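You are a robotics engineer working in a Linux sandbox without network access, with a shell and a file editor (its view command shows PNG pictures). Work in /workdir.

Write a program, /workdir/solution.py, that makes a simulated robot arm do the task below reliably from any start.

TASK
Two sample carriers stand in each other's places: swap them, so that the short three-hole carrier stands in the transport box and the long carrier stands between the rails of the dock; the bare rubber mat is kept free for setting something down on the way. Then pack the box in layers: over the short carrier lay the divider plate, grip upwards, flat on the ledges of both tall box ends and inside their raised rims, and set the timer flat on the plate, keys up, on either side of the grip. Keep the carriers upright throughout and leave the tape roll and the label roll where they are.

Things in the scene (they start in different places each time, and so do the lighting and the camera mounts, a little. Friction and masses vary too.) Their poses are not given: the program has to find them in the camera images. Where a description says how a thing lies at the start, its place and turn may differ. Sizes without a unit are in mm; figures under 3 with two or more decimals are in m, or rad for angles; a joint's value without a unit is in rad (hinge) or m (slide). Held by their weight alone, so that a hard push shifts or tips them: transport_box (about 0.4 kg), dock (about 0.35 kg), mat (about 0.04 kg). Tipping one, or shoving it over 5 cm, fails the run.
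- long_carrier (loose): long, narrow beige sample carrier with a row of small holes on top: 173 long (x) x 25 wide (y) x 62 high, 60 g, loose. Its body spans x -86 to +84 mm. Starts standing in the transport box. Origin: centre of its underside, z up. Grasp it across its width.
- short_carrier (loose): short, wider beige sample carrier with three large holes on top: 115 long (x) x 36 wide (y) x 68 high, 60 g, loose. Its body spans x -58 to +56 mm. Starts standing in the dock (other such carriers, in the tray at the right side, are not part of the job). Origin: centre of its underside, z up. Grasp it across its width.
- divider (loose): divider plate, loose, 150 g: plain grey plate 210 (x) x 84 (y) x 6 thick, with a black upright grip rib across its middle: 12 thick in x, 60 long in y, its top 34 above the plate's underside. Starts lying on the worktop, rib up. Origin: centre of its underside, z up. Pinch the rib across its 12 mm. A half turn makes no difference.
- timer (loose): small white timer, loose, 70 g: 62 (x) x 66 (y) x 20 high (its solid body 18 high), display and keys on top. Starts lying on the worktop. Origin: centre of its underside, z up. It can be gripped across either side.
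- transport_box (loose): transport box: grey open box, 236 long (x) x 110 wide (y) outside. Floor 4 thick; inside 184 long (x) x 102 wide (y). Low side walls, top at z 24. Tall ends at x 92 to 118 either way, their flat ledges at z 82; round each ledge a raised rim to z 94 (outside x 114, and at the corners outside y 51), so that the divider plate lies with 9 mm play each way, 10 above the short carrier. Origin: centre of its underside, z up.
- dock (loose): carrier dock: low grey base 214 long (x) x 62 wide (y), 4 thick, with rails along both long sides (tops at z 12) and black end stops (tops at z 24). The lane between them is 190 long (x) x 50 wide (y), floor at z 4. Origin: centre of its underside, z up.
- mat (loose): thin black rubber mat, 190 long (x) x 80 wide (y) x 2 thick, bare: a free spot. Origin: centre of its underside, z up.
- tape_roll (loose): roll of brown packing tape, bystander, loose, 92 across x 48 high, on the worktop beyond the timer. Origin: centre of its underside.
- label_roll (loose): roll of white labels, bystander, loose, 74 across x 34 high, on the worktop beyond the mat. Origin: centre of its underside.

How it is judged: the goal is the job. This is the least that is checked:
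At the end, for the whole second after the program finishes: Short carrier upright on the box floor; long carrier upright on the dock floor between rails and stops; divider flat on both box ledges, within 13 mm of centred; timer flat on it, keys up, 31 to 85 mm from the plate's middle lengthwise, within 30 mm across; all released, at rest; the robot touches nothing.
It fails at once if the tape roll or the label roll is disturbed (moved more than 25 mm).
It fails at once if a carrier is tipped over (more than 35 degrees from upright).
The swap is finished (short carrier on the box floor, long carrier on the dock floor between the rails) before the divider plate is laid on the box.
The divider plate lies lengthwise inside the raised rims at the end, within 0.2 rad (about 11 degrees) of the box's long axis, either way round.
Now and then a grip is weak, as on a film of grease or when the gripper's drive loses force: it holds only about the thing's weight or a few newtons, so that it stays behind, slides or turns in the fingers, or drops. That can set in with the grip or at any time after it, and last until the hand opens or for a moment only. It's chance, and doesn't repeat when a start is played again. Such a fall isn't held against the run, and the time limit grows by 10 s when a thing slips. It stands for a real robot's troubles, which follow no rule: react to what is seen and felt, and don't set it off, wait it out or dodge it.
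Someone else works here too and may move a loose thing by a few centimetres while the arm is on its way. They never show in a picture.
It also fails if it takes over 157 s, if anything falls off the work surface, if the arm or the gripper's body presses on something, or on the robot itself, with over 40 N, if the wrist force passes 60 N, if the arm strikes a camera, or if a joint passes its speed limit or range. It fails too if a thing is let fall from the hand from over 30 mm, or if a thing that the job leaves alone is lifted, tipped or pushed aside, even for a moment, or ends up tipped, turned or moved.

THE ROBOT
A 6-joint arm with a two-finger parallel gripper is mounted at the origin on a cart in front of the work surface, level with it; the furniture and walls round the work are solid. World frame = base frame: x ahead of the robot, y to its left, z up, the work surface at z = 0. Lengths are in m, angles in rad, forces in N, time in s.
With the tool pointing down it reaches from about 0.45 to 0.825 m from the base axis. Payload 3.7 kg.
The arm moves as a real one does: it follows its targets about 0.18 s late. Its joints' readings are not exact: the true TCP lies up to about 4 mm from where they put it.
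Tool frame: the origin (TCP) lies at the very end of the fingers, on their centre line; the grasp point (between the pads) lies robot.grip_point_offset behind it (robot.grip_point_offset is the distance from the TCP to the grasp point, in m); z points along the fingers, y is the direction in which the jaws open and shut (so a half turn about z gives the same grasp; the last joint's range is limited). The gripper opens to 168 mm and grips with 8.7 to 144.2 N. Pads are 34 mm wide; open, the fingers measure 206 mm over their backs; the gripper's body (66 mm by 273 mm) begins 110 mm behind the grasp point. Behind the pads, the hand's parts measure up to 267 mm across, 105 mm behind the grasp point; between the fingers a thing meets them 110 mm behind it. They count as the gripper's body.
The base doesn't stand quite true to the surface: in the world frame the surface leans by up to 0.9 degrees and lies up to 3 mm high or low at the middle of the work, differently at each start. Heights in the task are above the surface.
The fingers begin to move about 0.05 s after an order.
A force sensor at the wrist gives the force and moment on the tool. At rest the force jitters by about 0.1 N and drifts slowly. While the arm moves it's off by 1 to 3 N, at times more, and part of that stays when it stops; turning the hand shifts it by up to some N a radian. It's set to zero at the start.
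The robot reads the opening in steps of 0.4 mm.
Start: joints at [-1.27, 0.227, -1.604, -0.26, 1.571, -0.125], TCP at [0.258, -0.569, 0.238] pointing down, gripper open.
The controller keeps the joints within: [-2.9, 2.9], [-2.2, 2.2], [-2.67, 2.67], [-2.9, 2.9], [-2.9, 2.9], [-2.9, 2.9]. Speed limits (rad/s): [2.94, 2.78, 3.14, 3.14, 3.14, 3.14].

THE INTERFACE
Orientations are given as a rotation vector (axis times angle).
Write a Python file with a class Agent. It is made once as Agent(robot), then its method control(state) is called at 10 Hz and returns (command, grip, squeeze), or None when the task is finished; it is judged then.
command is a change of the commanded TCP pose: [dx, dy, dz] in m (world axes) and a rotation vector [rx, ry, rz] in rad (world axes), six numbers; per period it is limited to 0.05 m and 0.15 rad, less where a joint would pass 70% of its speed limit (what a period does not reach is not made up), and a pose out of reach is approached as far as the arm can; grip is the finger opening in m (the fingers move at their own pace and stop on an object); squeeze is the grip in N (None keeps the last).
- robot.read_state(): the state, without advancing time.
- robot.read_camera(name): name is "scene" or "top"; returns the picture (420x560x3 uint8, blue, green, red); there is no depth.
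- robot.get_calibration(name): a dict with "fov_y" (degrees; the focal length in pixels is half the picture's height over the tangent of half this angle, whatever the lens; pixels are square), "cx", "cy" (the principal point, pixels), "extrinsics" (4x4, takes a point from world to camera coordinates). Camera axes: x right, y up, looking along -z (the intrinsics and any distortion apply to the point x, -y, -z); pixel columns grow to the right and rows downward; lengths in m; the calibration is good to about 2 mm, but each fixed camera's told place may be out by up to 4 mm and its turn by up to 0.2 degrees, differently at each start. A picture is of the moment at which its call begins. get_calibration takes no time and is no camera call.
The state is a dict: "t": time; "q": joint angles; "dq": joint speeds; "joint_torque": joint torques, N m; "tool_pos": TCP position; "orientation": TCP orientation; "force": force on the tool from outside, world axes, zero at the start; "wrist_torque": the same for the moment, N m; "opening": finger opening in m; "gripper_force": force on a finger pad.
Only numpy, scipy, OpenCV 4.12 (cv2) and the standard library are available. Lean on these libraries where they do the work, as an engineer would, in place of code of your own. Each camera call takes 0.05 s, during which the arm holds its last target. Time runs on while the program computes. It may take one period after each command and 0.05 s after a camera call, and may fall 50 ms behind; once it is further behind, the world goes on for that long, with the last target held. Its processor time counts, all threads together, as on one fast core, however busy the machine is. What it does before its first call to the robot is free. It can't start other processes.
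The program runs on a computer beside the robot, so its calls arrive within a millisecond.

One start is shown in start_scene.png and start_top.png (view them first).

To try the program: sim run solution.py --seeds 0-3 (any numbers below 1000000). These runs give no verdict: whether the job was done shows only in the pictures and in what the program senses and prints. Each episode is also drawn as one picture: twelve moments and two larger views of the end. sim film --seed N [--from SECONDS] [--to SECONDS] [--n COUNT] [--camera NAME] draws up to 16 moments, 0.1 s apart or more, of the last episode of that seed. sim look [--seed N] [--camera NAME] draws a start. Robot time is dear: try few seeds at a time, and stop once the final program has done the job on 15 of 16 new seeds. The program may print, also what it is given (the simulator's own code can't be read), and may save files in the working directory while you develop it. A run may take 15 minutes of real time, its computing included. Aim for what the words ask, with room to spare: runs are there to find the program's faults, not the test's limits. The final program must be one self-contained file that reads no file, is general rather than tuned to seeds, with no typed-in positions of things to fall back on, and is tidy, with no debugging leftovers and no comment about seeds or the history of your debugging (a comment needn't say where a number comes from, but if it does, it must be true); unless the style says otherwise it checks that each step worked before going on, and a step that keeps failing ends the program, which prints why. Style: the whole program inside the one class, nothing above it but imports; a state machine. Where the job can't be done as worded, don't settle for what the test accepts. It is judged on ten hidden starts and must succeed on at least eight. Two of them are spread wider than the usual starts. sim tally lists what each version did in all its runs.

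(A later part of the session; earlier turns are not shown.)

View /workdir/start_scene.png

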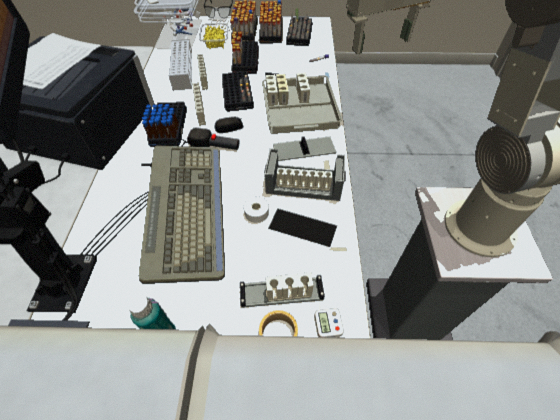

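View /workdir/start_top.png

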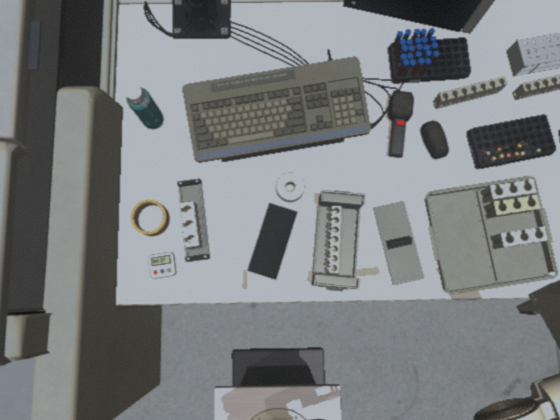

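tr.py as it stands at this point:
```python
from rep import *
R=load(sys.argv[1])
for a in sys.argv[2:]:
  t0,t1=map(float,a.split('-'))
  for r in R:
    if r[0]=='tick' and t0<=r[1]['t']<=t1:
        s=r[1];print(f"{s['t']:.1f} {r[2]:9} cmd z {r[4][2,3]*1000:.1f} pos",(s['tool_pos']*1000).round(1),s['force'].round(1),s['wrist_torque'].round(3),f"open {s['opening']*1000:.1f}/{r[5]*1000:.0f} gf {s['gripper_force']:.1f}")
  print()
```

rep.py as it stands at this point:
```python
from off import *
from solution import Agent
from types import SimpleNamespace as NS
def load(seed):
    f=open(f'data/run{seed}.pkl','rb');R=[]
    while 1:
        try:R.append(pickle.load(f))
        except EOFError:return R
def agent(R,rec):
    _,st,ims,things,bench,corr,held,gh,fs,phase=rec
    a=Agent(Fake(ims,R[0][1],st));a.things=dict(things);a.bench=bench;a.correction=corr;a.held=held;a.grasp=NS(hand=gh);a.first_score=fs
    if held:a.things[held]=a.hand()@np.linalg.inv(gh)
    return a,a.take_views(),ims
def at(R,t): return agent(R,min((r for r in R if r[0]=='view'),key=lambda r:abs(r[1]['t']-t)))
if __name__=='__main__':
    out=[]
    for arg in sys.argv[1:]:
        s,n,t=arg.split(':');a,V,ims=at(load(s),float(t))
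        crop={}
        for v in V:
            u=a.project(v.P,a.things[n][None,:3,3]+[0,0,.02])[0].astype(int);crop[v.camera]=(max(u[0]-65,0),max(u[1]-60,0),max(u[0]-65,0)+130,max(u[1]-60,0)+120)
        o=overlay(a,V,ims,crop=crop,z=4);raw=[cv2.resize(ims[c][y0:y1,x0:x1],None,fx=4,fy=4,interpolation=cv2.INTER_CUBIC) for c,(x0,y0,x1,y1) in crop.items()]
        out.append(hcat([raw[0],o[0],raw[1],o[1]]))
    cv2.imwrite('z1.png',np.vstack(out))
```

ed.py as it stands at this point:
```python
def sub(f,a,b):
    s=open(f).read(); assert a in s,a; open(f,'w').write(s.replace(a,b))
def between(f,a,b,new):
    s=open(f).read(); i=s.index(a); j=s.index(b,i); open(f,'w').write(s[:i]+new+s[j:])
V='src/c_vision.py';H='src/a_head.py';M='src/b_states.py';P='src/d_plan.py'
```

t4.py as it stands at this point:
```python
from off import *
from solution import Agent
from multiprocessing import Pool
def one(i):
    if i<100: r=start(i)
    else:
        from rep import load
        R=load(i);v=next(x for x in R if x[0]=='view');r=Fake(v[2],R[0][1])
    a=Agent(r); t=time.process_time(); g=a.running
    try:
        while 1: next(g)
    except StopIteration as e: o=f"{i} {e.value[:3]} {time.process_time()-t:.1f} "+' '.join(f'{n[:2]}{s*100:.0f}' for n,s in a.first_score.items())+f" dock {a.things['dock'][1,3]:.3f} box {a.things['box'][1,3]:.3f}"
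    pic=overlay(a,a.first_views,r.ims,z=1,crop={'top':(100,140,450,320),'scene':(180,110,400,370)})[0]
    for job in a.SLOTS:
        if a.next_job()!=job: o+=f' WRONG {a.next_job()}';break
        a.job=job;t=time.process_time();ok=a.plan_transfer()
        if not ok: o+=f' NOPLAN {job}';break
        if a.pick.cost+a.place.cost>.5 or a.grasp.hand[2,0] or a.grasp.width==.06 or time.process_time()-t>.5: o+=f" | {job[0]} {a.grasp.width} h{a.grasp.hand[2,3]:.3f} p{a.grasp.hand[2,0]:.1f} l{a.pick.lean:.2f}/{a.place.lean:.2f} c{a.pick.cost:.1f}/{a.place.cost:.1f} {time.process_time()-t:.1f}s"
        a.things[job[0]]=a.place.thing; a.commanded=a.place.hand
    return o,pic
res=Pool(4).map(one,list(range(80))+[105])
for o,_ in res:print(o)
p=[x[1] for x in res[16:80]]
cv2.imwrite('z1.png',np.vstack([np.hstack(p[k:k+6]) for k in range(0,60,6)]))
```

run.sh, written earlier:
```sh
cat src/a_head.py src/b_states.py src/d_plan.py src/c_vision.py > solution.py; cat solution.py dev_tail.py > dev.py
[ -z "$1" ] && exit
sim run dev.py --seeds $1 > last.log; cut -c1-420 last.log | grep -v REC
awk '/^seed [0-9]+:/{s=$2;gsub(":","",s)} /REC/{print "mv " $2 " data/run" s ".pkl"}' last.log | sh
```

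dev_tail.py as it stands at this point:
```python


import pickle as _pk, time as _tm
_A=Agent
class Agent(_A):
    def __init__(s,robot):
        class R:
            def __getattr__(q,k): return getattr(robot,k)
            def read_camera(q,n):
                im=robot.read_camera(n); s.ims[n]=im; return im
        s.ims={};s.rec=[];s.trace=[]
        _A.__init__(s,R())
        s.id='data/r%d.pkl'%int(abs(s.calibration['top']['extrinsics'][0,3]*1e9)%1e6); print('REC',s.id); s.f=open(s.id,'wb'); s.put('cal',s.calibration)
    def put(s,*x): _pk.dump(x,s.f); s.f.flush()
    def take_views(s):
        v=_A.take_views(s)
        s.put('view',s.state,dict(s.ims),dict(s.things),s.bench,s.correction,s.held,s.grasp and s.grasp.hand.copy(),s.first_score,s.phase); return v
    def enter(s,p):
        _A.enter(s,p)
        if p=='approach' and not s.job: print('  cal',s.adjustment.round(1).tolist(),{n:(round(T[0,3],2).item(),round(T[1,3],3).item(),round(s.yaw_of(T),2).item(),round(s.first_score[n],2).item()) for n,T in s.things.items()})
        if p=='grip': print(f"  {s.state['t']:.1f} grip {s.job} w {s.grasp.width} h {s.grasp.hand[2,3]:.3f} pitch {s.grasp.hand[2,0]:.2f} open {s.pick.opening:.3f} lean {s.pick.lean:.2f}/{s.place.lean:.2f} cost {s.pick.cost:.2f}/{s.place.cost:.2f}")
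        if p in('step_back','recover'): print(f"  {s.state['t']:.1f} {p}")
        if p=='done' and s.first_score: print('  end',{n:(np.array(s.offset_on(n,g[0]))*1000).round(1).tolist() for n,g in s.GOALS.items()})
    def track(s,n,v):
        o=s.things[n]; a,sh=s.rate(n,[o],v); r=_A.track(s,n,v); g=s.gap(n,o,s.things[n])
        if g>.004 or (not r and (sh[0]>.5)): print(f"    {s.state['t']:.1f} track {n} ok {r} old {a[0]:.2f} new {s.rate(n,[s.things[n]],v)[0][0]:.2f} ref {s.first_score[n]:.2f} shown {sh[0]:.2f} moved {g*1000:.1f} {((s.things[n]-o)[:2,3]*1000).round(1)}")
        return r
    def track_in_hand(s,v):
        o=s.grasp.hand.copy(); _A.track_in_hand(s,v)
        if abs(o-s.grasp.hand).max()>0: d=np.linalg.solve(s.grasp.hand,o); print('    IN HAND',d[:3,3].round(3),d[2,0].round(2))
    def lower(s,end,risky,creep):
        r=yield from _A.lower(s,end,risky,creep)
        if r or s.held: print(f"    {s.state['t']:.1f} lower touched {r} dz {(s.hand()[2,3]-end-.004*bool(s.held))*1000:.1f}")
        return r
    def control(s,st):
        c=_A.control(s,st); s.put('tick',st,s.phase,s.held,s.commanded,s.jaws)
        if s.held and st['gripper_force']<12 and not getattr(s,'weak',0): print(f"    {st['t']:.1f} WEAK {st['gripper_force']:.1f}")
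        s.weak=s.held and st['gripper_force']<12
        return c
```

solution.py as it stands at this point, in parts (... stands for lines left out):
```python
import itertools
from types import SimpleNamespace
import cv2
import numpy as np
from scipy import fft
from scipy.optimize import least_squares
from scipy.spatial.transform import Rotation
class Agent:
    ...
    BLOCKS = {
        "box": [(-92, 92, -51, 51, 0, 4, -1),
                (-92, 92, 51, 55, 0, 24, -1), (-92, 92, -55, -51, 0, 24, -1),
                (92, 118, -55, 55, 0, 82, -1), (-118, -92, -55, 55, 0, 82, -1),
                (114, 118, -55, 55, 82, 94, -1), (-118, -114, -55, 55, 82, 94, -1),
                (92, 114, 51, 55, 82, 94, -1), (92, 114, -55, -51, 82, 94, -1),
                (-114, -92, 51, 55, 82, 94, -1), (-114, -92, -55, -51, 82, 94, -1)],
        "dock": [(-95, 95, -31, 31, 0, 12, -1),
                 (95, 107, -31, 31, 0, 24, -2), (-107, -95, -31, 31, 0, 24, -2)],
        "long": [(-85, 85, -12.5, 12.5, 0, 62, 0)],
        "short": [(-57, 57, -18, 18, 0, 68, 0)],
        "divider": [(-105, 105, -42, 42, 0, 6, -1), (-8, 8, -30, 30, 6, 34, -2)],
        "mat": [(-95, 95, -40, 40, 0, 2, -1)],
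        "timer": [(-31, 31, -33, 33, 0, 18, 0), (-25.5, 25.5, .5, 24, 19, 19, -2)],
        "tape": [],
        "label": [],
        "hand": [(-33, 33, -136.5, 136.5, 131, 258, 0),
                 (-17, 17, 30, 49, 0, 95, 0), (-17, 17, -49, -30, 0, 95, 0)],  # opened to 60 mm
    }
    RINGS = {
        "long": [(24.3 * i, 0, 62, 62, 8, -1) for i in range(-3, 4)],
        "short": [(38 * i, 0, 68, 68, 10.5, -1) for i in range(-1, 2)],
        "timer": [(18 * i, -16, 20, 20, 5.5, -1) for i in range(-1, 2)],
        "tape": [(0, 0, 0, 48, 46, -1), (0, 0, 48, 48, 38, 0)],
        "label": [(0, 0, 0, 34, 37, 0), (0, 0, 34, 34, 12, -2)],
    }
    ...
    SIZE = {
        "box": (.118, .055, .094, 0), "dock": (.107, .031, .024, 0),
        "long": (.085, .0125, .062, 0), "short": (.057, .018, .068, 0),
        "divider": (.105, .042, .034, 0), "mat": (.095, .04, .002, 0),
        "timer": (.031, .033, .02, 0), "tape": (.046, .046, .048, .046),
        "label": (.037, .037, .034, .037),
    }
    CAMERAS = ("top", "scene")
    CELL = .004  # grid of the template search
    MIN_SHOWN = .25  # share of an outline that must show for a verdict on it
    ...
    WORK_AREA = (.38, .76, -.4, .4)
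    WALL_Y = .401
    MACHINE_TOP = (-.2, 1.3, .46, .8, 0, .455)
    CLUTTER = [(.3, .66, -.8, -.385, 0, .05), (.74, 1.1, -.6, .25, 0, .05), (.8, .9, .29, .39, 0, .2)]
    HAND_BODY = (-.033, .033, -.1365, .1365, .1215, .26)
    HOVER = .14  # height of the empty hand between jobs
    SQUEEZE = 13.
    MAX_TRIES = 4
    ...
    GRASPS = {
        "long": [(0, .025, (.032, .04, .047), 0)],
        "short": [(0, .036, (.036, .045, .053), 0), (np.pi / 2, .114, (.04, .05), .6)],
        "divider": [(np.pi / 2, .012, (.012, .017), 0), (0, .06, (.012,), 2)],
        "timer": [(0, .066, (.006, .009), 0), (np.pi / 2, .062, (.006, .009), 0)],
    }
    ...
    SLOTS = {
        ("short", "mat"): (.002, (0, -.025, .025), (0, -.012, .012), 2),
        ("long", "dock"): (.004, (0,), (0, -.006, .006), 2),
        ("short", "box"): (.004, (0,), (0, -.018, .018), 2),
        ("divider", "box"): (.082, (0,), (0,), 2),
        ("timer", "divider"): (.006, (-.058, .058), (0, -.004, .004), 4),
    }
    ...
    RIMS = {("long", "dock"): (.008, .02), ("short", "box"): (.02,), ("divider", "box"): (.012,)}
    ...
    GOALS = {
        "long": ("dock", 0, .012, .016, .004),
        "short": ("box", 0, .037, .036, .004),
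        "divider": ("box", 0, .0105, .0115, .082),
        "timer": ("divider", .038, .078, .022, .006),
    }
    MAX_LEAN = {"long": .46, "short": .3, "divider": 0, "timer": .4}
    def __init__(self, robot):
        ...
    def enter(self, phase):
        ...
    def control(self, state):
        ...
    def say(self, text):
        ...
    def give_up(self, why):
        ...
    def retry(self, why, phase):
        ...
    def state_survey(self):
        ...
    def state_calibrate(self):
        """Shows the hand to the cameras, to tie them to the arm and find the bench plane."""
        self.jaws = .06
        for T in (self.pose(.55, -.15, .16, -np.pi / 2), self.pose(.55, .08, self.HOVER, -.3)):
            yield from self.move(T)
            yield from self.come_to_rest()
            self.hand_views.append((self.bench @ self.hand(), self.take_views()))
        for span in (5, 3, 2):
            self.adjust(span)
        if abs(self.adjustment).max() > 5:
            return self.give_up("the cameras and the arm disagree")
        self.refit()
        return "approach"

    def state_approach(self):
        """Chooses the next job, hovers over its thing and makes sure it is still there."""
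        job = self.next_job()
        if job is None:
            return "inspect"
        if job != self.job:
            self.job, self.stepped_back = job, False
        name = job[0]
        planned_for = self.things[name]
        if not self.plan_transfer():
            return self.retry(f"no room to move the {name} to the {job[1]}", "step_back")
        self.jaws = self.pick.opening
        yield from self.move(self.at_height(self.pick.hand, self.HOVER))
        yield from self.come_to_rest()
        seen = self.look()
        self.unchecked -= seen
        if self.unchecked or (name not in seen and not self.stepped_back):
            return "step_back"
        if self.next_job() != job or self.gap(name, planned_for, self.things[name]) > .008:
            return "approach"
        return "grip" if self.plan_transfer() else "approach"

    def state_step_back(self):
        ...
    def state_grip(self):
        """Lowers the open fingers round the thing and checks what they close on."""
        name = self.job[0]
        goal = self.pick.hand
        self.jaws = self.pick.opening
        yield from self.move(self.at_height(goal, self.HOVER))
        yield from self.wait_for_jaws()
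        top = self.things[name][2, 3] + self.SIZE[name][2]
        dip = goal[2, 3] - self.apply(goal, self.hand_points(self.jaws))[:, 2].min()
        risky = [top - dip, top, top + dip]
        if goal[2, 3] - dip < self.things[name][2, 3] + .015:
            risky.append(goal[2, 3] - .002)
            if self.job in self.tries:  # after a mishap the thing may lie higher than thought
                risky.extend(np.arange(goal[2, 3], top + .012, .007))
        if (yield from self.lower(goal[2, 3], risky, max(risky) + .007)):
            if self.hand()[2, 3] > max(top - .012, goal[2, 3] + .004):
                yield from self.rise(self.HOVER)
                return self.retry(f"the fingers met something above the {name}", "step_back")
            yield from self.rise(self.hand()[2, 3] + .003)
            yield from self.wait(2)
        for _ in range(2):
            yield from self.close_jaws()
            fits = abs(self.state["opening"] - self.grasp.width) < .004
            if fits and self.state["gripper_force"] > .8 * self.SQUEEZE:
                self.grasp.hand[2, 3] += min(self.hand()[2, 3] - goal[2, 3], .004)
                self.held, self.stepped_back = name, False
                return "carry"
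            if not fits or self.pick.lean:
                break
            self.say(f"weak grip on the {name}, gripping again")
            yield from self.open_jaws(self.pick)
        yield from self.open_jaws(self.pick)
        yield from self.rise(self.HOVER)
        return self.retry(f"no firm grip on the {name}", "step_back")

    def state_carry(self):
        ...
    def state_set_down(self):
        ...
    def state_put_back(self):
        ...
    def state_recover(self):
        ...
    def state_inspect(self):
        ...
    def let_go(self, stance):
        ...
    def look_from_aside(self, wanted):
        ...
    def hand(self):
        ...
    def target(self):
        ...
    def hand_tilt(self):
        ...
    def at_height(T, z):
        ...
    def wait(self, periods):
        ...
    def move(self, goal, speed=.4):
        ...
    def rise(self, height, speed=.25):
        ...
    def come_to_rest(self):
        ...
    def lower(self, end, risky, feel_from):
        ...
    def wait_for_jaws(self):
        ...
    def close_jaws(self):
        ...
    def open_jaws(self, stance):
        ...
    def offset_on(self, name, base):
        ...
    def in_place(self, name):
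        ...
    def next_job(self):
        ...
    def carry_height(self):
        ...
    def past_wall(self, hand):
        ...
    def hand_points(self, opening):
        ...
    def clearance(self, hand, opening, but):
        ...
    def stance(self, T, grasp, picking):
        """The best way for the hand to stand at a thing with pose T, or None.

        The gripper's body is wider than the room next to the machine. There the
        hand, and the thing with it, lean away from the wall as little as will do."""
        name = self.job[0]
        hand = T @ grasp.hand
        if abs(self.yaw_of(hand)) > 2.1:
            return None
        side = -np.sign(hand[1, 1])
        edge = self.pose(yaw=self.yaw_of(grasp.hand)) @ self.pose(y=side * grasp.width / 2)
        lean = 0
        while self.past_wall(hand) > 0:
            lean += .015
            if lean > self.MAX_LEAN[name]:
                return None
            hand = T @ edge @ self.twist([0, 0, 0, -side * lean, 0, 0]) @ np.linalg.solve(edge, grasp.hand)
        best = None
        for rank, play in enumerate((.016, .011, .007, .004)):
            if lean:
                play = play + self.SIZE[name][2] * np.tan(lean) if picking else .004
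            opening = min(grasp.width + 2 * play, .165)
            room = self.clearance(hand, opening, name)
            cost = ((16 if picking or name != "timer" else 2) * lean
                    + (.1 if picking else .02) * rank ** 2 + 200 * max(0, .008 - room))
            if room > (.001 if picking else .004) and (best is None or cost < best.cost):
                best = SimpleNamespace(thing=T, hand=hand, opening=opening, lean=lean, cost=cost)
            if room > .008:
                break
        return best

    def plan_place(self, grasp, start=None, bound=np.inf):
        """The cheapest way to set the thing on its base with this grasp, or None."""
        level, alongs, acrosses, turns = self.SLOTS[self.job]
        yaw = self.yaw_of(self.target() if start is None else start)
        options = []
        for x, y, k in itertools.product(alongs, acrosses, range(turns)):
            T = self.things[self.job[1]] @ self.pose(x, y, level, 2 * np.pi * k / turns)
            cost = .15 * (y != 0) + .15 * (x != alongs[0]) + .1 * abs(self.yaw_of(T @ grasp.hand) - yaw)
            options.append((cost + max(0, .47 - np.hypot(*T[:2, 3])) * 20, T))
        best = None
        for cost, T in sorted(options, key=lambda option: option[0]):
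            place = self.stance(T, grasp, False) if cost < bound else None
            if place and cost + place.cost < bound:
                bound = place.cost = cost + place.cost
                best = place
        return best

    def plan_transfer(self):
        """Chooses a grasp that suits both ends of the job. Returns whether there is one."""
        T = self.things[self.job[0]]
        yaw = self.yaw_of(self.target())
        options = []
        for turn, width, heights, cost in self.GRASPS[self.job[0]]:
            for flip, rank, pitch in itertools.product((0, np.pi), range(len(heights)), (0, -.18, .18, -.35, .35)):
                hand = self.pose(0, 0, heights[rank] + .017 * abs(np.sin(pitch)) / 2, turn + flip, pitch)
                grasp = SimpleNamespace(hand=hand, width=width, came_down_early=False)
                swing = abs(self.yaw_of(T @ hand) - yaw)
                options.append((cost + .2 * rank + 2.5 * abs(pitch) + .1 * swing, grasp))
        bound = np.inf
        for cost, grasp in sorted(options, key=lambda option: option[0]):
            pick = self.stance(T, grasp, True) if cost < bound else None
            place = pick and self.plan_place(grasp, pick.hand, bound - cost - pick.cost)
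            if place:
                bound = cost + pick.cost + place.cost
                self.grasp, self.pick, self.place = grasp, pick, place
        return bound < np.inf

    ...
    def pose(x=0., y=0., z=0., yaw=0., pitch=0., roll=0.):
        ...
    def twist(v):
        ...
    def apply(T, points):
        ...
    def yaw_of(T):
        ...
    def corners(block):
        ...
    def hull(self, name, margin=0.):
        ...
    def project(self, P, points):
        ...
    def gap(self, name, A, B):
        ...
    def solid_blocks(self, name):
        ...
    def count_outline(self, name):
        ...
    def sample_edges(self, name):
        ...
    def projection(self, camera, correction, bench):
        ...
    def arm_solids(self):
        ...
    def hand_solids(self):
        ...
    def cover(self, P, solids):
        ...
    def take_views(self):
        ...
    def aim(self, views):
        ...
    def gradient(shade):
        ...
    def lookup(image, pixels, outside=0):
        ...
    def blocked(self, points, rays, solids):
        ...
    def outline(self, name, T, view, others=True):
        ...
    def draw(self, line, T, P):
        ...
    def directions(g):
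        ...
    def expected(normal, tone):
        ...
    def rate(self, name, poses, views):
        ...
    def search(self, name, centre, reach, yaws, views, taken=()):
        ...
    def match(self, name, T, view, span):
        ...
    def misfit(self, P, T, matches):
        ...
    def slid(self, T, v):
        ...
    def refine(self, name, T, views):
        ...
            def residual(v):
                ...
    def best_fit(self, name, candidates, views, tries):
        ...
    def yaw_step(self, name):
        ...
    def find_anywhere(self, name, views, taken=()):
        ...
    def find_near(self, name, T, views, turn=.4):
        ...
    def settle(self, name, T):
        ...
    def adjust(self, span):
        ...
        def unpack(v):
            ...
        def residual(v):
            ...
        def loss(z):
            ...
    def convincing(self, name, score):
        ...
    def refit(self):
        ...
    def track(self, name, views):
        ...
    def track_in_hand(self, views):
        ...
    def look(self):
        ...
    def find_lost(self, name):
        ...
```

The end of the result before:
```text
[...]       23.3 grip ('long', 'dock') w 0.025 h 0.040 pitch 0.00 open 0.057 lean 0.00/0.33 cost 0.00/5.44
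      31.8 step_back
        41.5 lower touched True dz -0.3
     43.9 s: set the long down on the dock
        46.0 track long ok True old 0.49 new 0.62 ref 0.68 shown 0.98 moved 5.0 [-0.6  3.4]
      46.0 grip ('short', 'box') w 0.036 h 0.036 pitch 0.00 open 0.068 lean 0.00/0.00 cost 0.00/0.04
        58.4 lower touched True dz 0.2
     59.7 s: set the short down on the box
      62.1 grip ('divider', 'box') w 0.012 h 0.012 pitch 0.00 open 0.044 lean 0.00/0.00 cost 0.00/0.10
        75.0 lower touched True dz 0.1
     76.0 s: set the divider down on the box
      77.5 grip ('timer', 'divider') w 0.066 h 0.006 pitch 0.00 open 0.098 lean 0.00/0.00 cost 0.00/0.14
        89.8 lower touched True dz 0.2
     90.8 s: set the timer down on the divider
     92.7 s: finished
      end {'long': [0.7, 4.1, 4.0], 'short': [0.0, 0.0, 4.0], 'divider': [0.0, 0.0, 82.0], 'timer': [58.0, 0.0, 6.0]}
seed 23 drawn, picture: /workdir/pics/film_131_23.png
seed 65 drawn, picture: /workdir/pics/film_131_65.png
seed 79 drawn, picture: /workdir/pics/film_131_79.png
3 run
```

```bash
cd /workdir; export OMP_NUM_THREADS=1 OPENBLAS_NUM_THREADS=1; python3 tr.py 23 32.5-37 42.8-44.6 | cut -c1-140; python3 rep.py 23:box:28.9 23:dock:39 23:dock:45.2 23:dock:49.7
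```

View /workdir/z1.png

```text
32.6 grip      cmd z 68.5 pos [626.8 306.8  70.8] [-1.8  1.3  0.7] [-0.87   0.114  0.057] open 99.5/99 gf 0.0
32.7 grip      cmd z 68.0 pos [627.  306.8  70.5] [-2.   1.3  1. ] [-0.867  0.114  0.066] open 99.5/99 gf 0.0
32.8 grip      cmd z 67.5 pos [627.2 306.8  70.1] [-1.5  1.3  0.9] [-0.883  0.12   0.038] open 99.5/99 gf 0.0
32.9 grip      cmd z 67.0 pos [627.2 306.7  69.5] [-1.9  1.   0.6] [-0.886  0.115  0.05 ] open 99.5/99 gf 0.0
33.0 grip      cmd z 66.5 pos [627.1 306.7  68.9] [-1.6  1.   1. ] [-0.88   0.133  0.057] open 99.5/99 gf 0.0
33.1 grip      cmd z 66.0 pos [627.1 306.7  68.3] [-1.4  1.4  0.8] [-0.878  0.131  0.047] open 99.5/99 gf 0.0
33.2 grip      cmd z 65.5 pos [627.1 306.7  67.8] [-1.3  1.1  0.3] [-0.867  0.122  0.048] open 99.5/99 gf 0.0
33.3 grip      cmd z 65.0 pos [627.1 306.7  67.3] [-1.1  1.4  0.9] [-0.877  0.129  0.035] open 99.5/99 gf 0.0
33.4 grip      cmd z 64.5 pos [627.1 306.7  66.8] [-1.1  1.8  0.7] [-0.879  0.129  0.041] open 99.5/99 gf 0.0
33.5 grip      cmd z 64.0 pos [627.1 306.6  66.3] [-1.   1.8  0.7] [-0.879  0.122  0.039] open 99.5/99 gf 0.0
33.6 grip      cmd z 63.5 pos [627.1 306.7  65.8] [-1.4  1.7  0.6] [-0.87   0.126  0.055] open 99.5/99 gf 0.0
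33.7 grip      cmd z 63.0 pos [627.1 306.6  65.3] [-1.5  1.5  0.4] [-0.864  0.127  0.038] open 99.5/99 gf 0.0
33.8 grip      cmd z 62.5 pos [627.1 306.7  64.8] [-1.2  1.3  0.4] [-0.89   0.126  0.051] open 99.5/99 gf 0.0
33.9 grip      cmd z 62.0 pos [627.1 306.7  64.3] [-1.1  1.3  0.5] [-0.884  0.128  0.046] open 99.5/99 gf 0.0
34.0 grip      cmd z 61.5 pos [627.1 306.6  63.8] [-0.9  1.2  0.5] [-0.874  0.13   0.047] open 99.5/99 gf 0.0
34.1 grip      cmd z 61.0 pos [627.1 306.6  63.3] [-1.4  1.5  0.7] [-0.868  0.136  0.038] open 99.5/99 gf 0.0
34.2 grip      cmd z 60.5 pos [627.1 306.6  62.8] [-1.3  1.3  0.8] [-0.873  0.129  0.049] open 99.5/99 gf 0.0
34.3 grip      cmd z 56.5 pos [627.1 306.6  62.3] [-1.4  1.4  0.7] [-0.884  0.144  0.033] open 99.5/99 gf 0.0
34.4 grip      cmd z 52.5 pos [627.2 306.7  61.7] [-1.4  1.4  1.1] [-0.868  0.134  0.047] open 99.5/99 gf 0.0
34.5 grip      cmd z 50.2 pos [627.5 306.7  60. ] [-0.7  0.8  1.1] [-0.853  0.122  0.036] open 99.5/99 gf 0.0
34.6 grip      cmd z 50.2 pos [627.1 306.7  56.1] [-1.1  1.6  1.2] [-0.878  0.118  0.052] open 99.5/99 gf 0.0
34.7 grip      cmd z 50.2 pos [626.6 306.5  52.2] [-1.5  1.6 -0.1] [-0.896  0.125  0.048] open 99.5/99 gf 0.0
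34.8 grip      cmd z 50.2 pos [626.5 306.5  50.7] [-1.6  1.5  0.2] [-0.903  0.127  0.047] open 99.5/94 gf 0.0
34.9 grip      cmd z 50.2 pos [626.8 306.6  50.9] [-1.3  1.5  0.7] [-0.875  0.129  0.05 ] open 96.9/89 gf 0.0
35.0 grip      cmd z 50.2 pos [626.9 306.6  51. ] [-1.4  1.   0.8] [-0.857  0.122  0.042] open 92.0/84 gf 0.0
35.1 grip      cmd z 50.2 pos [626.9 306.6  51. ] [-1.4  1.2  0.9] [-0.87   0.131  0.041] open 87.1/79 gf 0.0
35.2 grip      cmd z 50.2 pos [627.  306.6  51. ] [-1.4  1.   0.8] [-0.866  0.13   0.055] open 81.9/74 gf 0.0
35.3 grip      cmd z 50.2 pos [627.  306.5  51. ] [-1.5  1.1  0.7] [-0.87   0.132  0.046] open 77.0/69 gf 0.0
35.4 grip      cmd z 50.2 pos [627.  306.5  51. ] [-1.6  1.2  0.9] [-0.86   0.127  0.047] open 72.2/64 gf 0.0
35.5 grip      cmd z 50.2 pos [627.  306.5  51.1] [-1.7  1.2  0.8] [-0.866  0.121  0.051] open 66.9/59 gf 0.0
35.6 grip      cmd z 50.2 pos [627.  306.5  51. ] [-1.7  1.1  0.9] [-0.872  0.126  0.04 ] open 62.1/54 gf 0.0
35.7 grip      cmd z 50.2 pos [627.1 306.6  51.1] [-1.7  1.3  1.1] [-0.768  0.089  0.056] open 57.2/49 gf 0.2
35.8 grip      cmd z 50.2 pos [627.1 306.6  51.1] [-1.5  1.   0.6] [-0.773  0.103  0.057] open 52.0/44 gf 0.2
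35.9 grip      cmd z 50.2 pos [627.1 306.6  51.1] [-1.5  1.   1.3] [-0.739  0.088  0.047] open 47.1/39 gf 0.3
36.0 grip      cmd z 50.2 pos [627.1 306.6  51.1] [-1.4  1.2  0.6] [-0.767  0.123  0.047] open 42.3/34 gf 0.2
36.1 grip      cmd z 50.2 pos [627.1 306.6  51.1] [-1.5  1.2  0.3] [-0.776  0.119  0.039] open 37.0/29 gf 0.2
36.2 grip      cmd z 50.2 pos [627.1 306.6  51.1] [-1.1  0.9  0.7] [-0.772  0.112  0.039] open 32.2/24 gf 0.3
36.3 grip      cmd z 50.2 pos [627.1 306.6  51.2] [-1.7  1.   2.7] [-0.678  0.219  0.08 ] open 28.4/19 gf 12.4
36.4 grip      cmd z 50.2 pos [627.1 306.6  51.2] [-1.9  0.9  2.8] [-0.695  0.255  0.093] open 28.4/14 gf 12.4
36.5 grip      cmd z 50.2 pos [627.1 306.6  51.2] [-1.9  1.   2.7] [-0.69   0.259  0.079] open 28.4/0 gf 12.4
36.6 grip      cmd z 50.2 pos [627.1 306.6  51.2] [-1.9  0.8  2.7] [-0.68   0.255  0.092] open 28.4/0 gf 12.4
36.7 carry     cmd z 55.2 pos [627.1 306.6  51.2] [-1.9  0.8  2.8] [-0.683  0.268  0.09 ] open 28.4/0 gf 12.4
36.8 carry     cmd z 68.1 pos [627.  306.5  51.2] [-1.3  0.8 -0.4] [-0.907  0.083  0.03 ] open 28.4/0 gf 12.1
36.9 carry     cmd z 86.4 pos [626.  306.3  52.6] [-1.   1.1 -2.4] [-0.994  0.123  0.041] open 28.4/0 gf 12.0
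37.0 carry     cmd z 107.4 pos [625.2 306.2  59.9] [-1.4  0.9 -2.3] [-1.045  0.167  0.067] open 28.4/0 gf 12.0

42.9 set_down  cmd z 57.1 pos [499.5 139.5  59.9] [-1.4  1.6 -1. ] [-0.001 -0.004  0.049] open 28.4/0 gf 12.0
43.0 set_down  cmd z 56.4 pos [499.5 139.5  59.2] [-1.8  1.2 -0.8] [0.006 0.013 0.052] open 28.4/0 gf 12.0
43.1 set_down  cmd z 55.7 pos [499.5 139.5  58.5] [-1.8  1.4 -0.8] [-0.014  0.022  0.068] open 28.4/0 gf 12.0
43.2 set_down  cmd z 55.0 pos [499.5 139.4  57.8] [-1.3  1.8 -0.5] [0.01  0.005 0.056] open 28.4/0 gf 12.0
43.3 set_down  cmd z 54.3 pos [499.5 139.4  57.1] [-1.9  1.4 -1. ] [0.009 0.008 0.065] open 28.4/0 gf 12.0
43.4 set_down  cmd z 53.6 pos [499.5 139.4  56.4] [-1.4  1.3 -0.9] [-0.003  0.01   0.06 ] open 28.4/0 gf 12.0
43.5 set_down  cmd z 52.9 pos [499.5 139.4  55.6] [-1.5  1.1 -0.7] [0.009 0.012 0.071] open 28.4/0 gf 12.0
43.6 set_down  cmd z 52.2 pos [499.5 139.4  54.9] [-1.8  1.5 -0.6] [0.004 0.001 0.071] open 28.4/0 gf 12.0
43.7 set_down  cmd z 54.4 pos [499.7 139.5  54.4] [-2.9  2.9  4.6] [0.371 0.318 0.068] open 28.4/0 gf 12.7
43.8 set_down  cmd z 54.4 pos [500.1 139.7  54.2] [-3.   3.6  8.7] [0.514 0.478 0.059] open 28.4/0 gf 13.5
43.9 set_down  cmd z 54.4 pos [499.9 139.7  54.4] [-0.3  2.1  3.6] [ 0.177 -0.276  0.059] open 28.4/0 gf 12.7
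44.0 set_down  cmd z 55.1 pos [499.4 139.6  54.5] [-1.2  2.1  0.8] [ 0.13  -0.081  0.076] open 28.4/0 gf 12.1
44.1 set_down  cmd z 55.1 pos [499.1 139.5  54.7] [-1.6  1.4 -0.2] [ 0.019 -0.006  0.062] open 28.4/57 gf 12.0
44.2 set_down  cmd z 55.1 pos [498.9 139.5  55. ] [-1.3  1.1  0.4] [0.03  0.017 0.056] open 31.8/57 gf 0.1
44.3 set_down  cmd z 55.1 pos [498.9 139.4  55.4] [-1.8  1.   0.1] [ 0.015 -0.004  0.067] open 45.3/57 gf 0.0
44.4 set_down  cmd z 55.1 pos [499.  139.4  55.6] [-1.4  1.   0. ] [0.001 0.013 0.053] open 55.4/57 gf 0.0
44.5 set_down  cmd z 59.7 pos [499.2 139.4  55.8] [-1.5  1.  -0.2] [-0.019 -0.012  0.064] open 56.8/57 gf 0.0
44.6 set_down  cmd z 71.6 pos [499.1 139.4  55.9] [-1.6  1.4 -0.5] [-0.017 -0.011  0.068] open 56.8/57 gf 0.0
```

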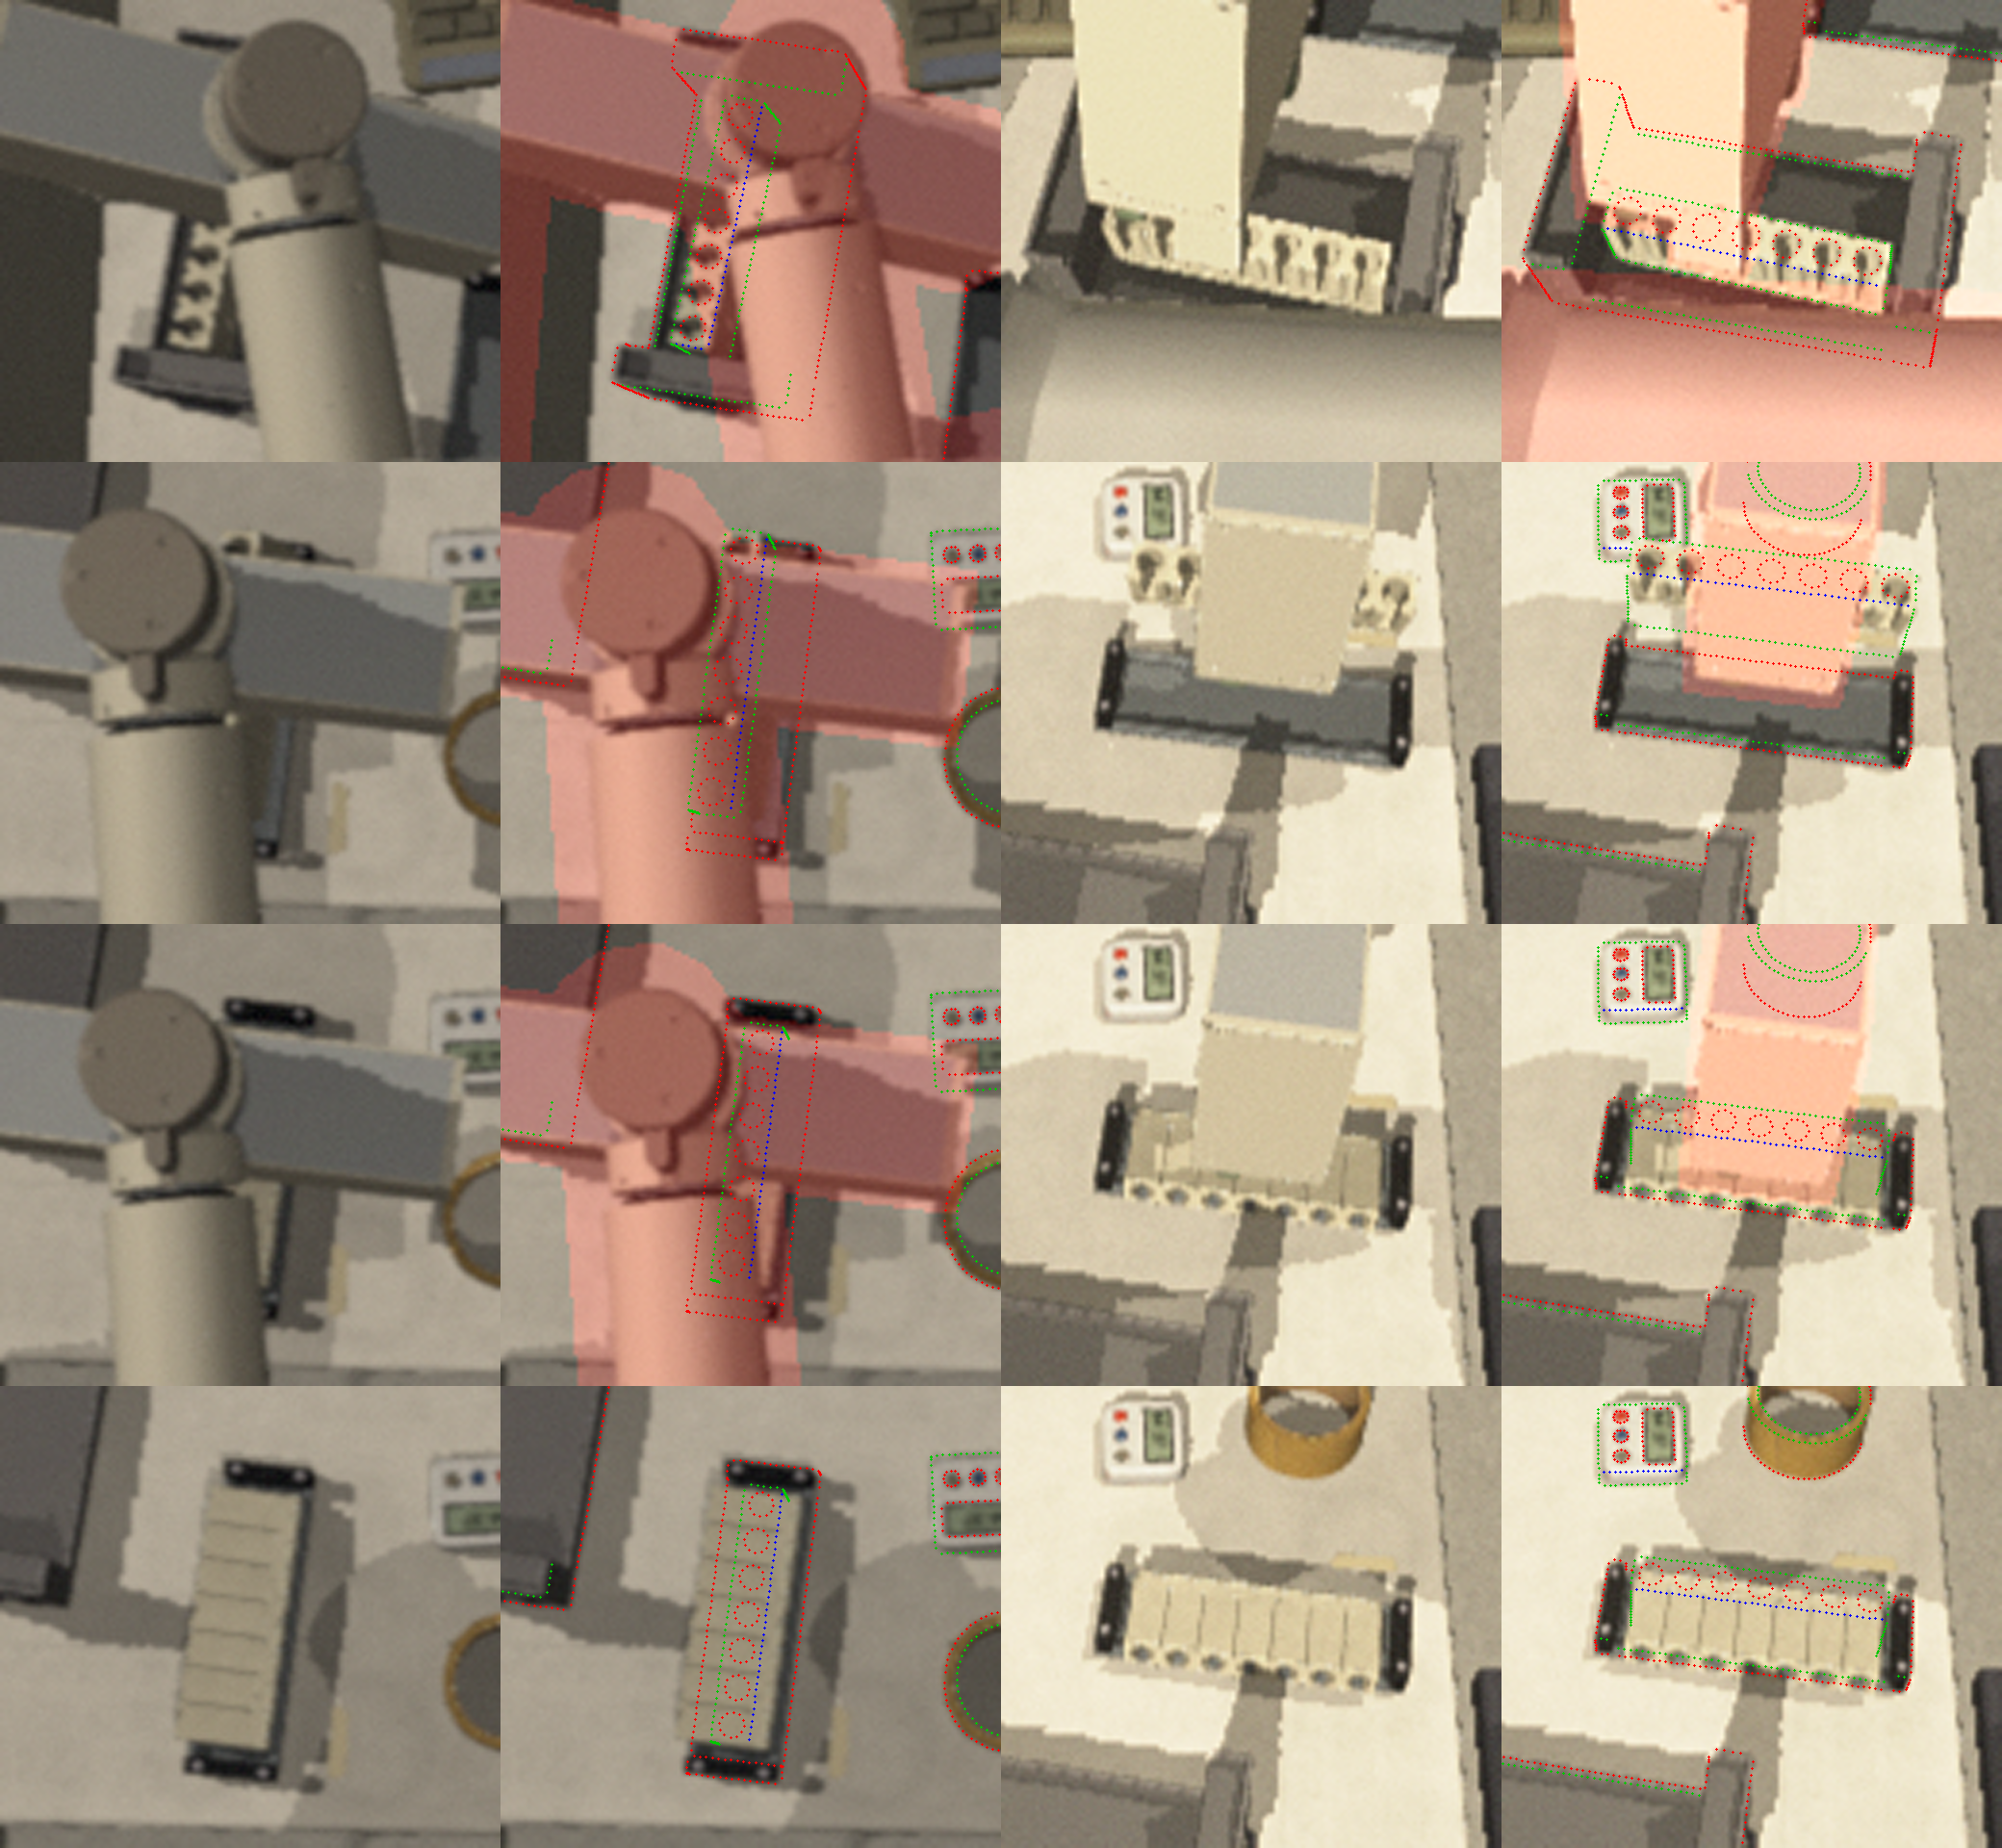

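```bash
cd /workdir; export OMP_NUM_THREADS=1 OPENBLAS_NUM_THREADS=1
python3 - <<'E'
from ed import *
between(P,'        best = None\n        for rank, play','    def plan_place','''        # A shallow grip at a lean tends to catch the thing askew.
        shallow = max(0, .03 - self.SIZE[name][2] + grasp.hand[2, 3]) * picking
        lean_cost = lean * ((16 if picking or name != "timer" else 2) + 500 * shallow)
        best = None
        for rank, play in enumerate((.016, .011, .007, .004)):
            if lean:
                play = play + self.SIZE[name][2] * np.tan(lean) if picking else .004
            opening = min(grasp.width + 2 * play, .165)
            room = self.clearance(hand, opening, name)
            cost = lean_cost + (.1 if picking else .02) * rank ** 2 + 200 * max(0, .008 - room)
            if room > (.001 if picking else .004) and (best is None or cost < best.cost):
                best = SimpleNamespace(thing=T, hand=hand, opening=opening, lean=lean, cost=cost,
                                       lean_axis=-side * edge[:3, 0])
            if room > .008:
                break
        return best

    def skew_table(self):
        """How far the thing may sit askew after a leaning grip, and the opening that shows it."""
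        skews = np.linspace(0, self.pick.lean, 20)
        depth = self.SIZE[self.job[0]][2] - self.grasp.hand[2, 3] * np.cos(self.pick.lean)
        return skews, np.maximum.accumulate(self.grasp.width * np.cos(skews) + depth * np.sin(skews))

    def allow_for_skew(self):
        skews, openings = self.skew_table()
        skew = np.interp(self.state["opening"] - .0004, openings, skews)
        turn = Rotation.from_rotvec((skew - self.grasp.skew) * self.pick.lean_axis)
        self.grasp.hand[:3, :3] = turn.as_matrix() @ self.grasp.hand[:3, :3]
        self.grasp.skew = skew

''')
sub(P,'width=width, came_down_early','width=width, skew=0, came_down_early')
sub(M,'fits = abs(self.state["opening"] - self.grasp.width) < .004','fits = self.grasp.width - .004 < self.state["opening"] < self.skew_table()[1][-1] + .003')
sub(M,'''        yield from self.come_to_rest()
        seen = self.look()
        if base not in''','''        yield from self.come_to_rest()
        self.allow_for_skew()
        seen = self.look()
        if base not in''')
sub('dev_tail.py',"        if p in('step_back'","        if p=='set_down' and s.pick.lean: print('  skew',s.grasp.skew,s.state['opening'])\n        if p in('step_back'")
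E
sh run.sh; python3 t4.py > t4.log; grep -E "NOPLAN|WRONG" t4.log; grep -oE "^[0-9]+|long [^|]*" t4.log | grep -B1 -E "l0\.[0-9][1-9]/|l0\.[1-9]0/" | grep -v '^--' | paste - -; sh run.sh 23,71,78,43 | grep -vE "cal \[|track tape"
```

```text
10	long 0.025 h0.032 p0.0 l0.12/0.00 c1.9/0.0 0.0s 
14	long 0.025 h0.034 p0.2 l0.01/0.00 c0.3/0.1 0.0s
21	long 0.025 h0.032 p0.0 l0.17/0.00 c2.6/0.0 0.0s 
23	long 0.025 h0.034 p-0.2 l0.33/0.00 c5.8/0.0 0.1s 
27	long 0.025 h0.032 p0.0 l0.23/0.00 c3.6/0.0 0.1s 
43	long 0.025 h0.032 p0.0 l0.23/0.00 c3.7/0.2 0.1s
44	long 0.025 h0.032 p0.0 l0.21/0.00 c3.4/0.0 0.1s
45	long 0.025 h0.032 p0.0 l0.18/0.00 c2.9/0.0 0.1s 
53	long 0.025 h0.032 p0.0 l0.26/0.00 c4.4/0.0 0.1s 
54	long 0.025 h0.032 p0.0 l0.24/0.00 c3.8/0.0 0.1s 
58	long 0.025 h0.032 p0.0 l0.10/0.00 c1.7/0.0 0.0s 
63	long 0.025 h0.032 p0.0 l0.23/0.00 c3.6/0.0 0.1s 
65	long 0.025 h0.032 p0.0 l0.26/0.00 c4.1/0.0 0.1s 
71	long 0.025 h0.032 p0.0 l0.30/0.00 c5.7/0.0 0.1s
78	long 0.025 h0.032 p0.0 l0.27/0.00 c4.9/0.0 0.1s 
seed 23: ran (126.32 s, 7.83 s of it while the program computed)
  peaks (forces smoothed over 0.04 s; joint_speed as a share of its limit): {'wrist_N': 15.92, 'joint_speed': 0.33}; upsets: ['divider was moved 27 mm at 2.8 s']
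  printed:
        7.4 track divider ok True old 0.15 new 0.83 ref 0.84 shown 1.40 moved 27.2 [21.3 16.8]
      7.4 step_back
      11.6 grip ('short', 'mat') w 0.036 h 0.036 pitch 0.00 open 0.068 lean 0.00/0.00 cost 0.00/0.19
        23.1 lower touched True dz 2.4
     24.3 s: set the short down on the mat
      27.5 grip ('long', 'dock') w 0.025 h 0.034 pitch -0.18 open 0.099 lean 0.33/0.00 cost 5.78/0.01
        34.1 lower touched True dz 8.1
        36.5 WEAK 11.9
      skew 0.17105740700255334 0.029546
        42.7 lower touched True dz 15.7
        42.9 WEAK 11.8
     43.5 s: the long touched down 16 mm early
      43.5 step_back
        IN HAND [-0.    -0.    -0.016] -0.07
      skew 0.17105740700255334 0.029546
        53.1 lower touched True dz 0.2
        54.4 track dock ok False old 0.39 new 0.39 ref 0.80 shown 0.78 moved 0.0 [0. 0.]
     54.4 s: set the long down on the dock
        56.9 track dock ok True old 0.55 new 0.65 ref 0.80 shown 1.64 moved 4.9 [0.3 4.3]
      56.9 grip ('short', 'box') w 0.114 h 0.040 pitch 0.00 open 0.146 lean 0.00/0.00 cost 0.00/0.10
        70.8 lower touched True dz -2.5
     71.9 s: set the short down on the box
      74.5 grip ('divider', 'box') w 0.012 h 0.012 pitch 0.00 open 0.044 lean 0.00/0.00 cost 0.00/0.05
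     80.5 s: weak grip on the divider, gripping again
        82.3 WEAK 0.0
      82.4 recover
     83.3 s: the divider slipped out of the hand
      83.3 step_back
      87.2 grip ('divider', 'box') w 0.012 h 0.012 pitch 0.00 open 0.044 lean 0.00/0.00 cost 0.00/0.05
        104.3 lower touched True dz -2.3
    105.3 s: set the divider down on the box
        107.5 track divider ok True old 0.45 new 0.67 ref 0.84 shown 1.72 moved 6.3 [0.7 5.9]
      107.5 grip ('timer', 'divider') w 0.066 h 0.006 pitch 0.00 open 0.098 lean 0.00/0.32 cost 0.00/0.92
        116.6 track dock ok False old 0.48 new 0.48 ref 0.80 shown 0.81 moved 0.0 [0. 0.]
        120.2 lower touched True dz -1.7
        122.2 track dock ok False old 0.50 new 0.50 ref 0.80 shown 0.85 moved 0.0 [0. 0.]
    122.2 s: set the timer down on the divider
    124.7 s: finished
      end {'long': [0.0, 4.8, 4.0], 'short': [0.8, 3.2, 4.0], 'divider': [0.0, 6.3, 82.0], 'timer': [59.5, 2.7, 6.0]}
seed 71: ran (116.67 s, 7.47 s of it while the program computed)
  peaks (forces smoothed over 0.04 s; joint_speed as a share of its limit): {'wrist_N': 9.34, 'joint_speed': 0.34}; upsets: ['divider was moved 26 mm at 5.2 s']
  printed:
        8.7 track divider ok True old -0.12 new 0.90 ref 0.87 shown 1.75 moved 25.6 [25.   5.2]
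      8.7 grip ('short', 'mat') w 0.036 h 0.036 pitch 0.00 open 0.068 lean 0.00/0.00 cost 0.00/0.03
        20.4 lower touched True dz -2.7
     21.8 s: set the short down on the mat
      23.8 step_back
      27.7 grip ('long', 'dock') w 0.025 h 0.032 pitch 0.00 open 0.071 lean 0.30/0.00 cost 5.70/0.01
     39.4 s: no firm grip on the long
      39.4 step_back
        41.1 track long ok True old 0.11 new 0.76 ref 0.77 shown 1.18 moved 11.1 [ -0.1 -11.1]
      43.2 grip ('long', 'dock') w 0.025 h 0.032 pitch 0.00 open 0.087 lean 0.24/0.00 cost 4.43/0.01
        52.9 WEAK 11.8
      skew 0.09172974320372186 0.02805
        61.2 lower touched True dz 4.9
     62.4 s: set the long down on the dock
      64.8 grip ('short', 'box') w 0.114 h 0.040 pitch 0.00 open 0.146 lean 0.00/0.00 cost 0.00/0.13
        77.2 lower touched True dz -0.8
     78.3 s: set the short down on the box
      80.0 grip ('divider', 'box') w 0.012 h 0.012 pitch 0.00 open 0.044 lean 0.00/0.00 cost 0.00/0.01
        92.6 lower touched True dz -0.5
     93.6 s: set the divider down on the box
      96.6 grip ('timer', 'divider') w 0.066 h 0.006 pitch 0.00 open 0.098 lean 0.00/0.24 cost 0.00/0.56
        109.5 lower touched False dz -2.9
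    111.5 s: set the timer down on the divider
    115.1 s: finished
      end {'long': [0.3, 5.8, 4.0], 'short': [0.0, 0.0, 4.0], 'divider': [0.0, 0.0, 82.0], 'timer': [58.0, 0.0, 6.0]}
seed 78: ran (140.3 s, 9.0 s of it while the program computed)
  peaks (forces smoothed over 0.04 s; joint_speed as a share of its limit): {'wrist_N': 20.72, 'joint_speed': 0.32}; upsets: ['divider was moved 18 mm at 3.2 s']
  printed:
        7.7 track divider ok True old 0.02 new 0.84 ref 0.87 shown 1.74 moved 18.3 [-14.7 -10.6]
      7.7 step_back
      11.6 grip ('short', 'mat') w 0.036 h 0.036 pitch 0.00 open 0.068 lean 0.00/0.00 cost 0.00/0.00
        22.4 lower touched True dz -0.1
     23.7 s: set the short down on the mat
      25.8 grip ('long', 'dock') w 0.025 h 0.032 pitch 0.00 open 0.081 lean 0.27/0.00 cost 4.89/0.02
        33.9 lower touched True dz 1.0
        35.8 WEAK 11.9
      skew 0.014977556028544385 0.025806
        43.0 lower touched True dz 5.1
     44.2 s: set the long down on the dock
      46.9 grip ('short', 'box') w 0.114 h 0.040 pitch 0.00 open 0.146 lean 0.00/0.00 cost 0.00/0.09
        59.3 lower touched True dz 0.2
     60.4 s: set the short down on the box
      62.7 grip ('divider', 'box') w 0.012 h 0.012 pitch 0.00 open 0.044 lean 0.00/0.00 cost 0.00/0.05
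        75.6 lower touched True dz 0.1
     76.6 s: set the divider down on the box
      79.8 grip ('timer', 'divider') w 0.062 h 0.006 pitch 0.00 open 0.094 lean 0.00/0.24 cost 0.00/0.83
     86.8 s: no firm grip on the timer
      86.8 step_back
      90.3 grip ('timer', 'divider') w 0.062 h 0.006 pitch 0.00 open 0.094 lean 0.00/0.24 cost 0.00/0.83
    100.0 s: no firm grip on the timer
      100.0 step_back
      103.5 grip ('timer', 'divider') w 0.062 h 0.006 pitch 0.00 open 0.094 lean 0.00/0.24 cost 0.00/0.83
    113.0 s: no firm grip on the timer
      113.0 step_back
      116.4 grip ('timer', 'divider') w 0.062 h 0.006 pitch 0.00 open 0.094 lean 0.00/0.24 cost 0.00/0.83
    125.9 s: no firm grip on the timer
      125.9 step_back
      129.4 grip ('timer', 'divider') w 0.062 h 0.006 pitch 0.00 open 0.094 lean 0.00/0.24 cost 0.00/0.83
    139.0 s: giving up: no firm grip on the timer
      end {'long': [0.0, 0.0, 4.0], 'short': [0.4, 1.1, 4.0], 'divider': [0.0, 0.0, 82.0], 'timer': [170.3, 621.9, -82.0]}
seed 43: ran (152.01 s, 8.71 s of it while the program computed)
  peaks (forces smoothed over 0.04 s; joint_speed as a share of its limit): {'wrist_N': 16.97, 'joint_speed': 0.54}
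  printed:
      9.1 grip ('short', 'mat') w 0.036 h 0.053 pitch 0.00 open 0.068 lean 0.00/0.00 cost 0.00/0.05
        20.5 lower touched True dz -2.4
     21.7 s: set the short down on the mat
      23.5 grip ('long', 'dock') w 0.025 h 0.032 pitch 0.00 open 0.073 lean 0.21/0.00 cost 3.46/0.19
      skew 0.02628721019397712 0.02618
        41.5 lower touched True dz 5.6
     42.4 s: the long touched down 6 mm early
      42.4 step_back
      skew 0.0010709652070840666 0.025432
        51.1 lower touched True dz 5.6
        52.1 track long ok True old 0.41 new 0.53 ref 0.78 shown 0.84 moved 5.1 [ 0.5 -4. ]
     52.1 s: set the long down on the dock
      54.4 grip ('short', 'box') w 0.036 h 0.036 pitch 0.00 open 0.068 lean 0.00/0.00 cost 0.00/0.18
        61.9 track box ok False old 0.64 new 0.64 ref 0.87 shown 0.57 moved 0.0 [0. 0.]
      61.9 step_back
        65.8 track box ok False old 0.65 new 0.65 ref 0.87 shown 0.58 moved 0.0 [0. 0.]
        70.8 lower touched True dz -0.7
     72.1 s: set the short down on the box
      74.3 grip ('divider', 'box') w 0.012 h 0.012 pitch 0.00 open 0.044 lean 0.00/0.00 cost 0.00/0.16
        87.5 lower touched True dz 0.5
        88.5 track divider ok True old 0.42 new 0.61 ref 0.88 shown 1.03 moved 4.2 [-2.4  3.4]
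     88.5 s: set the divider down on the box
      91.2 grip ('timer', 'divider') w 0.062 h 0.006 pitch 0.00 open 0.094 lean 0.00/0.09 cost 0.00/0.33
     98.1 s: no firm grip on the timer
      98.1 step_back
      101.9 grip ('timer', 'divider') w 0.062 h 0.006 pitch 0.00 open 0.094 lean 0.00/0.09 cost 0.00/0.33
    111.3 s: no firm grip on the timer
      111.3 step_back
      115.0 grip ('timer', 'divider') w 0.062 h 0.006 pitch 0.00 open 0.094 lean 0.00/0.09 cost 0.00/0.33
    124.5 s: no firm grip on the timer
      124.5 step_back
      128.2 grip ('timer', 'divider') w 0.062 h 0.006 pitch 0.00 open 0.094 lean 0.00/0.09 cost 0.00/0.33
    137.6 s: no firm grip on the timer
      137.6 step_back
      141.3 grip ('timer', 'divider') w 0.062 h 0.006 pitch 0.00 open 0.094 lean 0.00/0.09 cost 0.00/0.33
    150.7 s: giving up: no firm grip on the timer
      end {'long': [0.8, 5.0, 4.0], 'short': [2.3, 15.3, 4.0], 'divider': [2.0, 3.7, 82.0], 'timer': [22.4, 520.3, -82.0]}
seed 23 drawn, picture: /workdir/pics/film_135_23.png
seed 43 drawn, picture: /workdir/pics/film_135_43.png
seed 71 drawn, picture: /workdir/pics/film_135_71.png
seed 78 drawn, picture: /workdir/pics/film_135_78.png
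4 run
```

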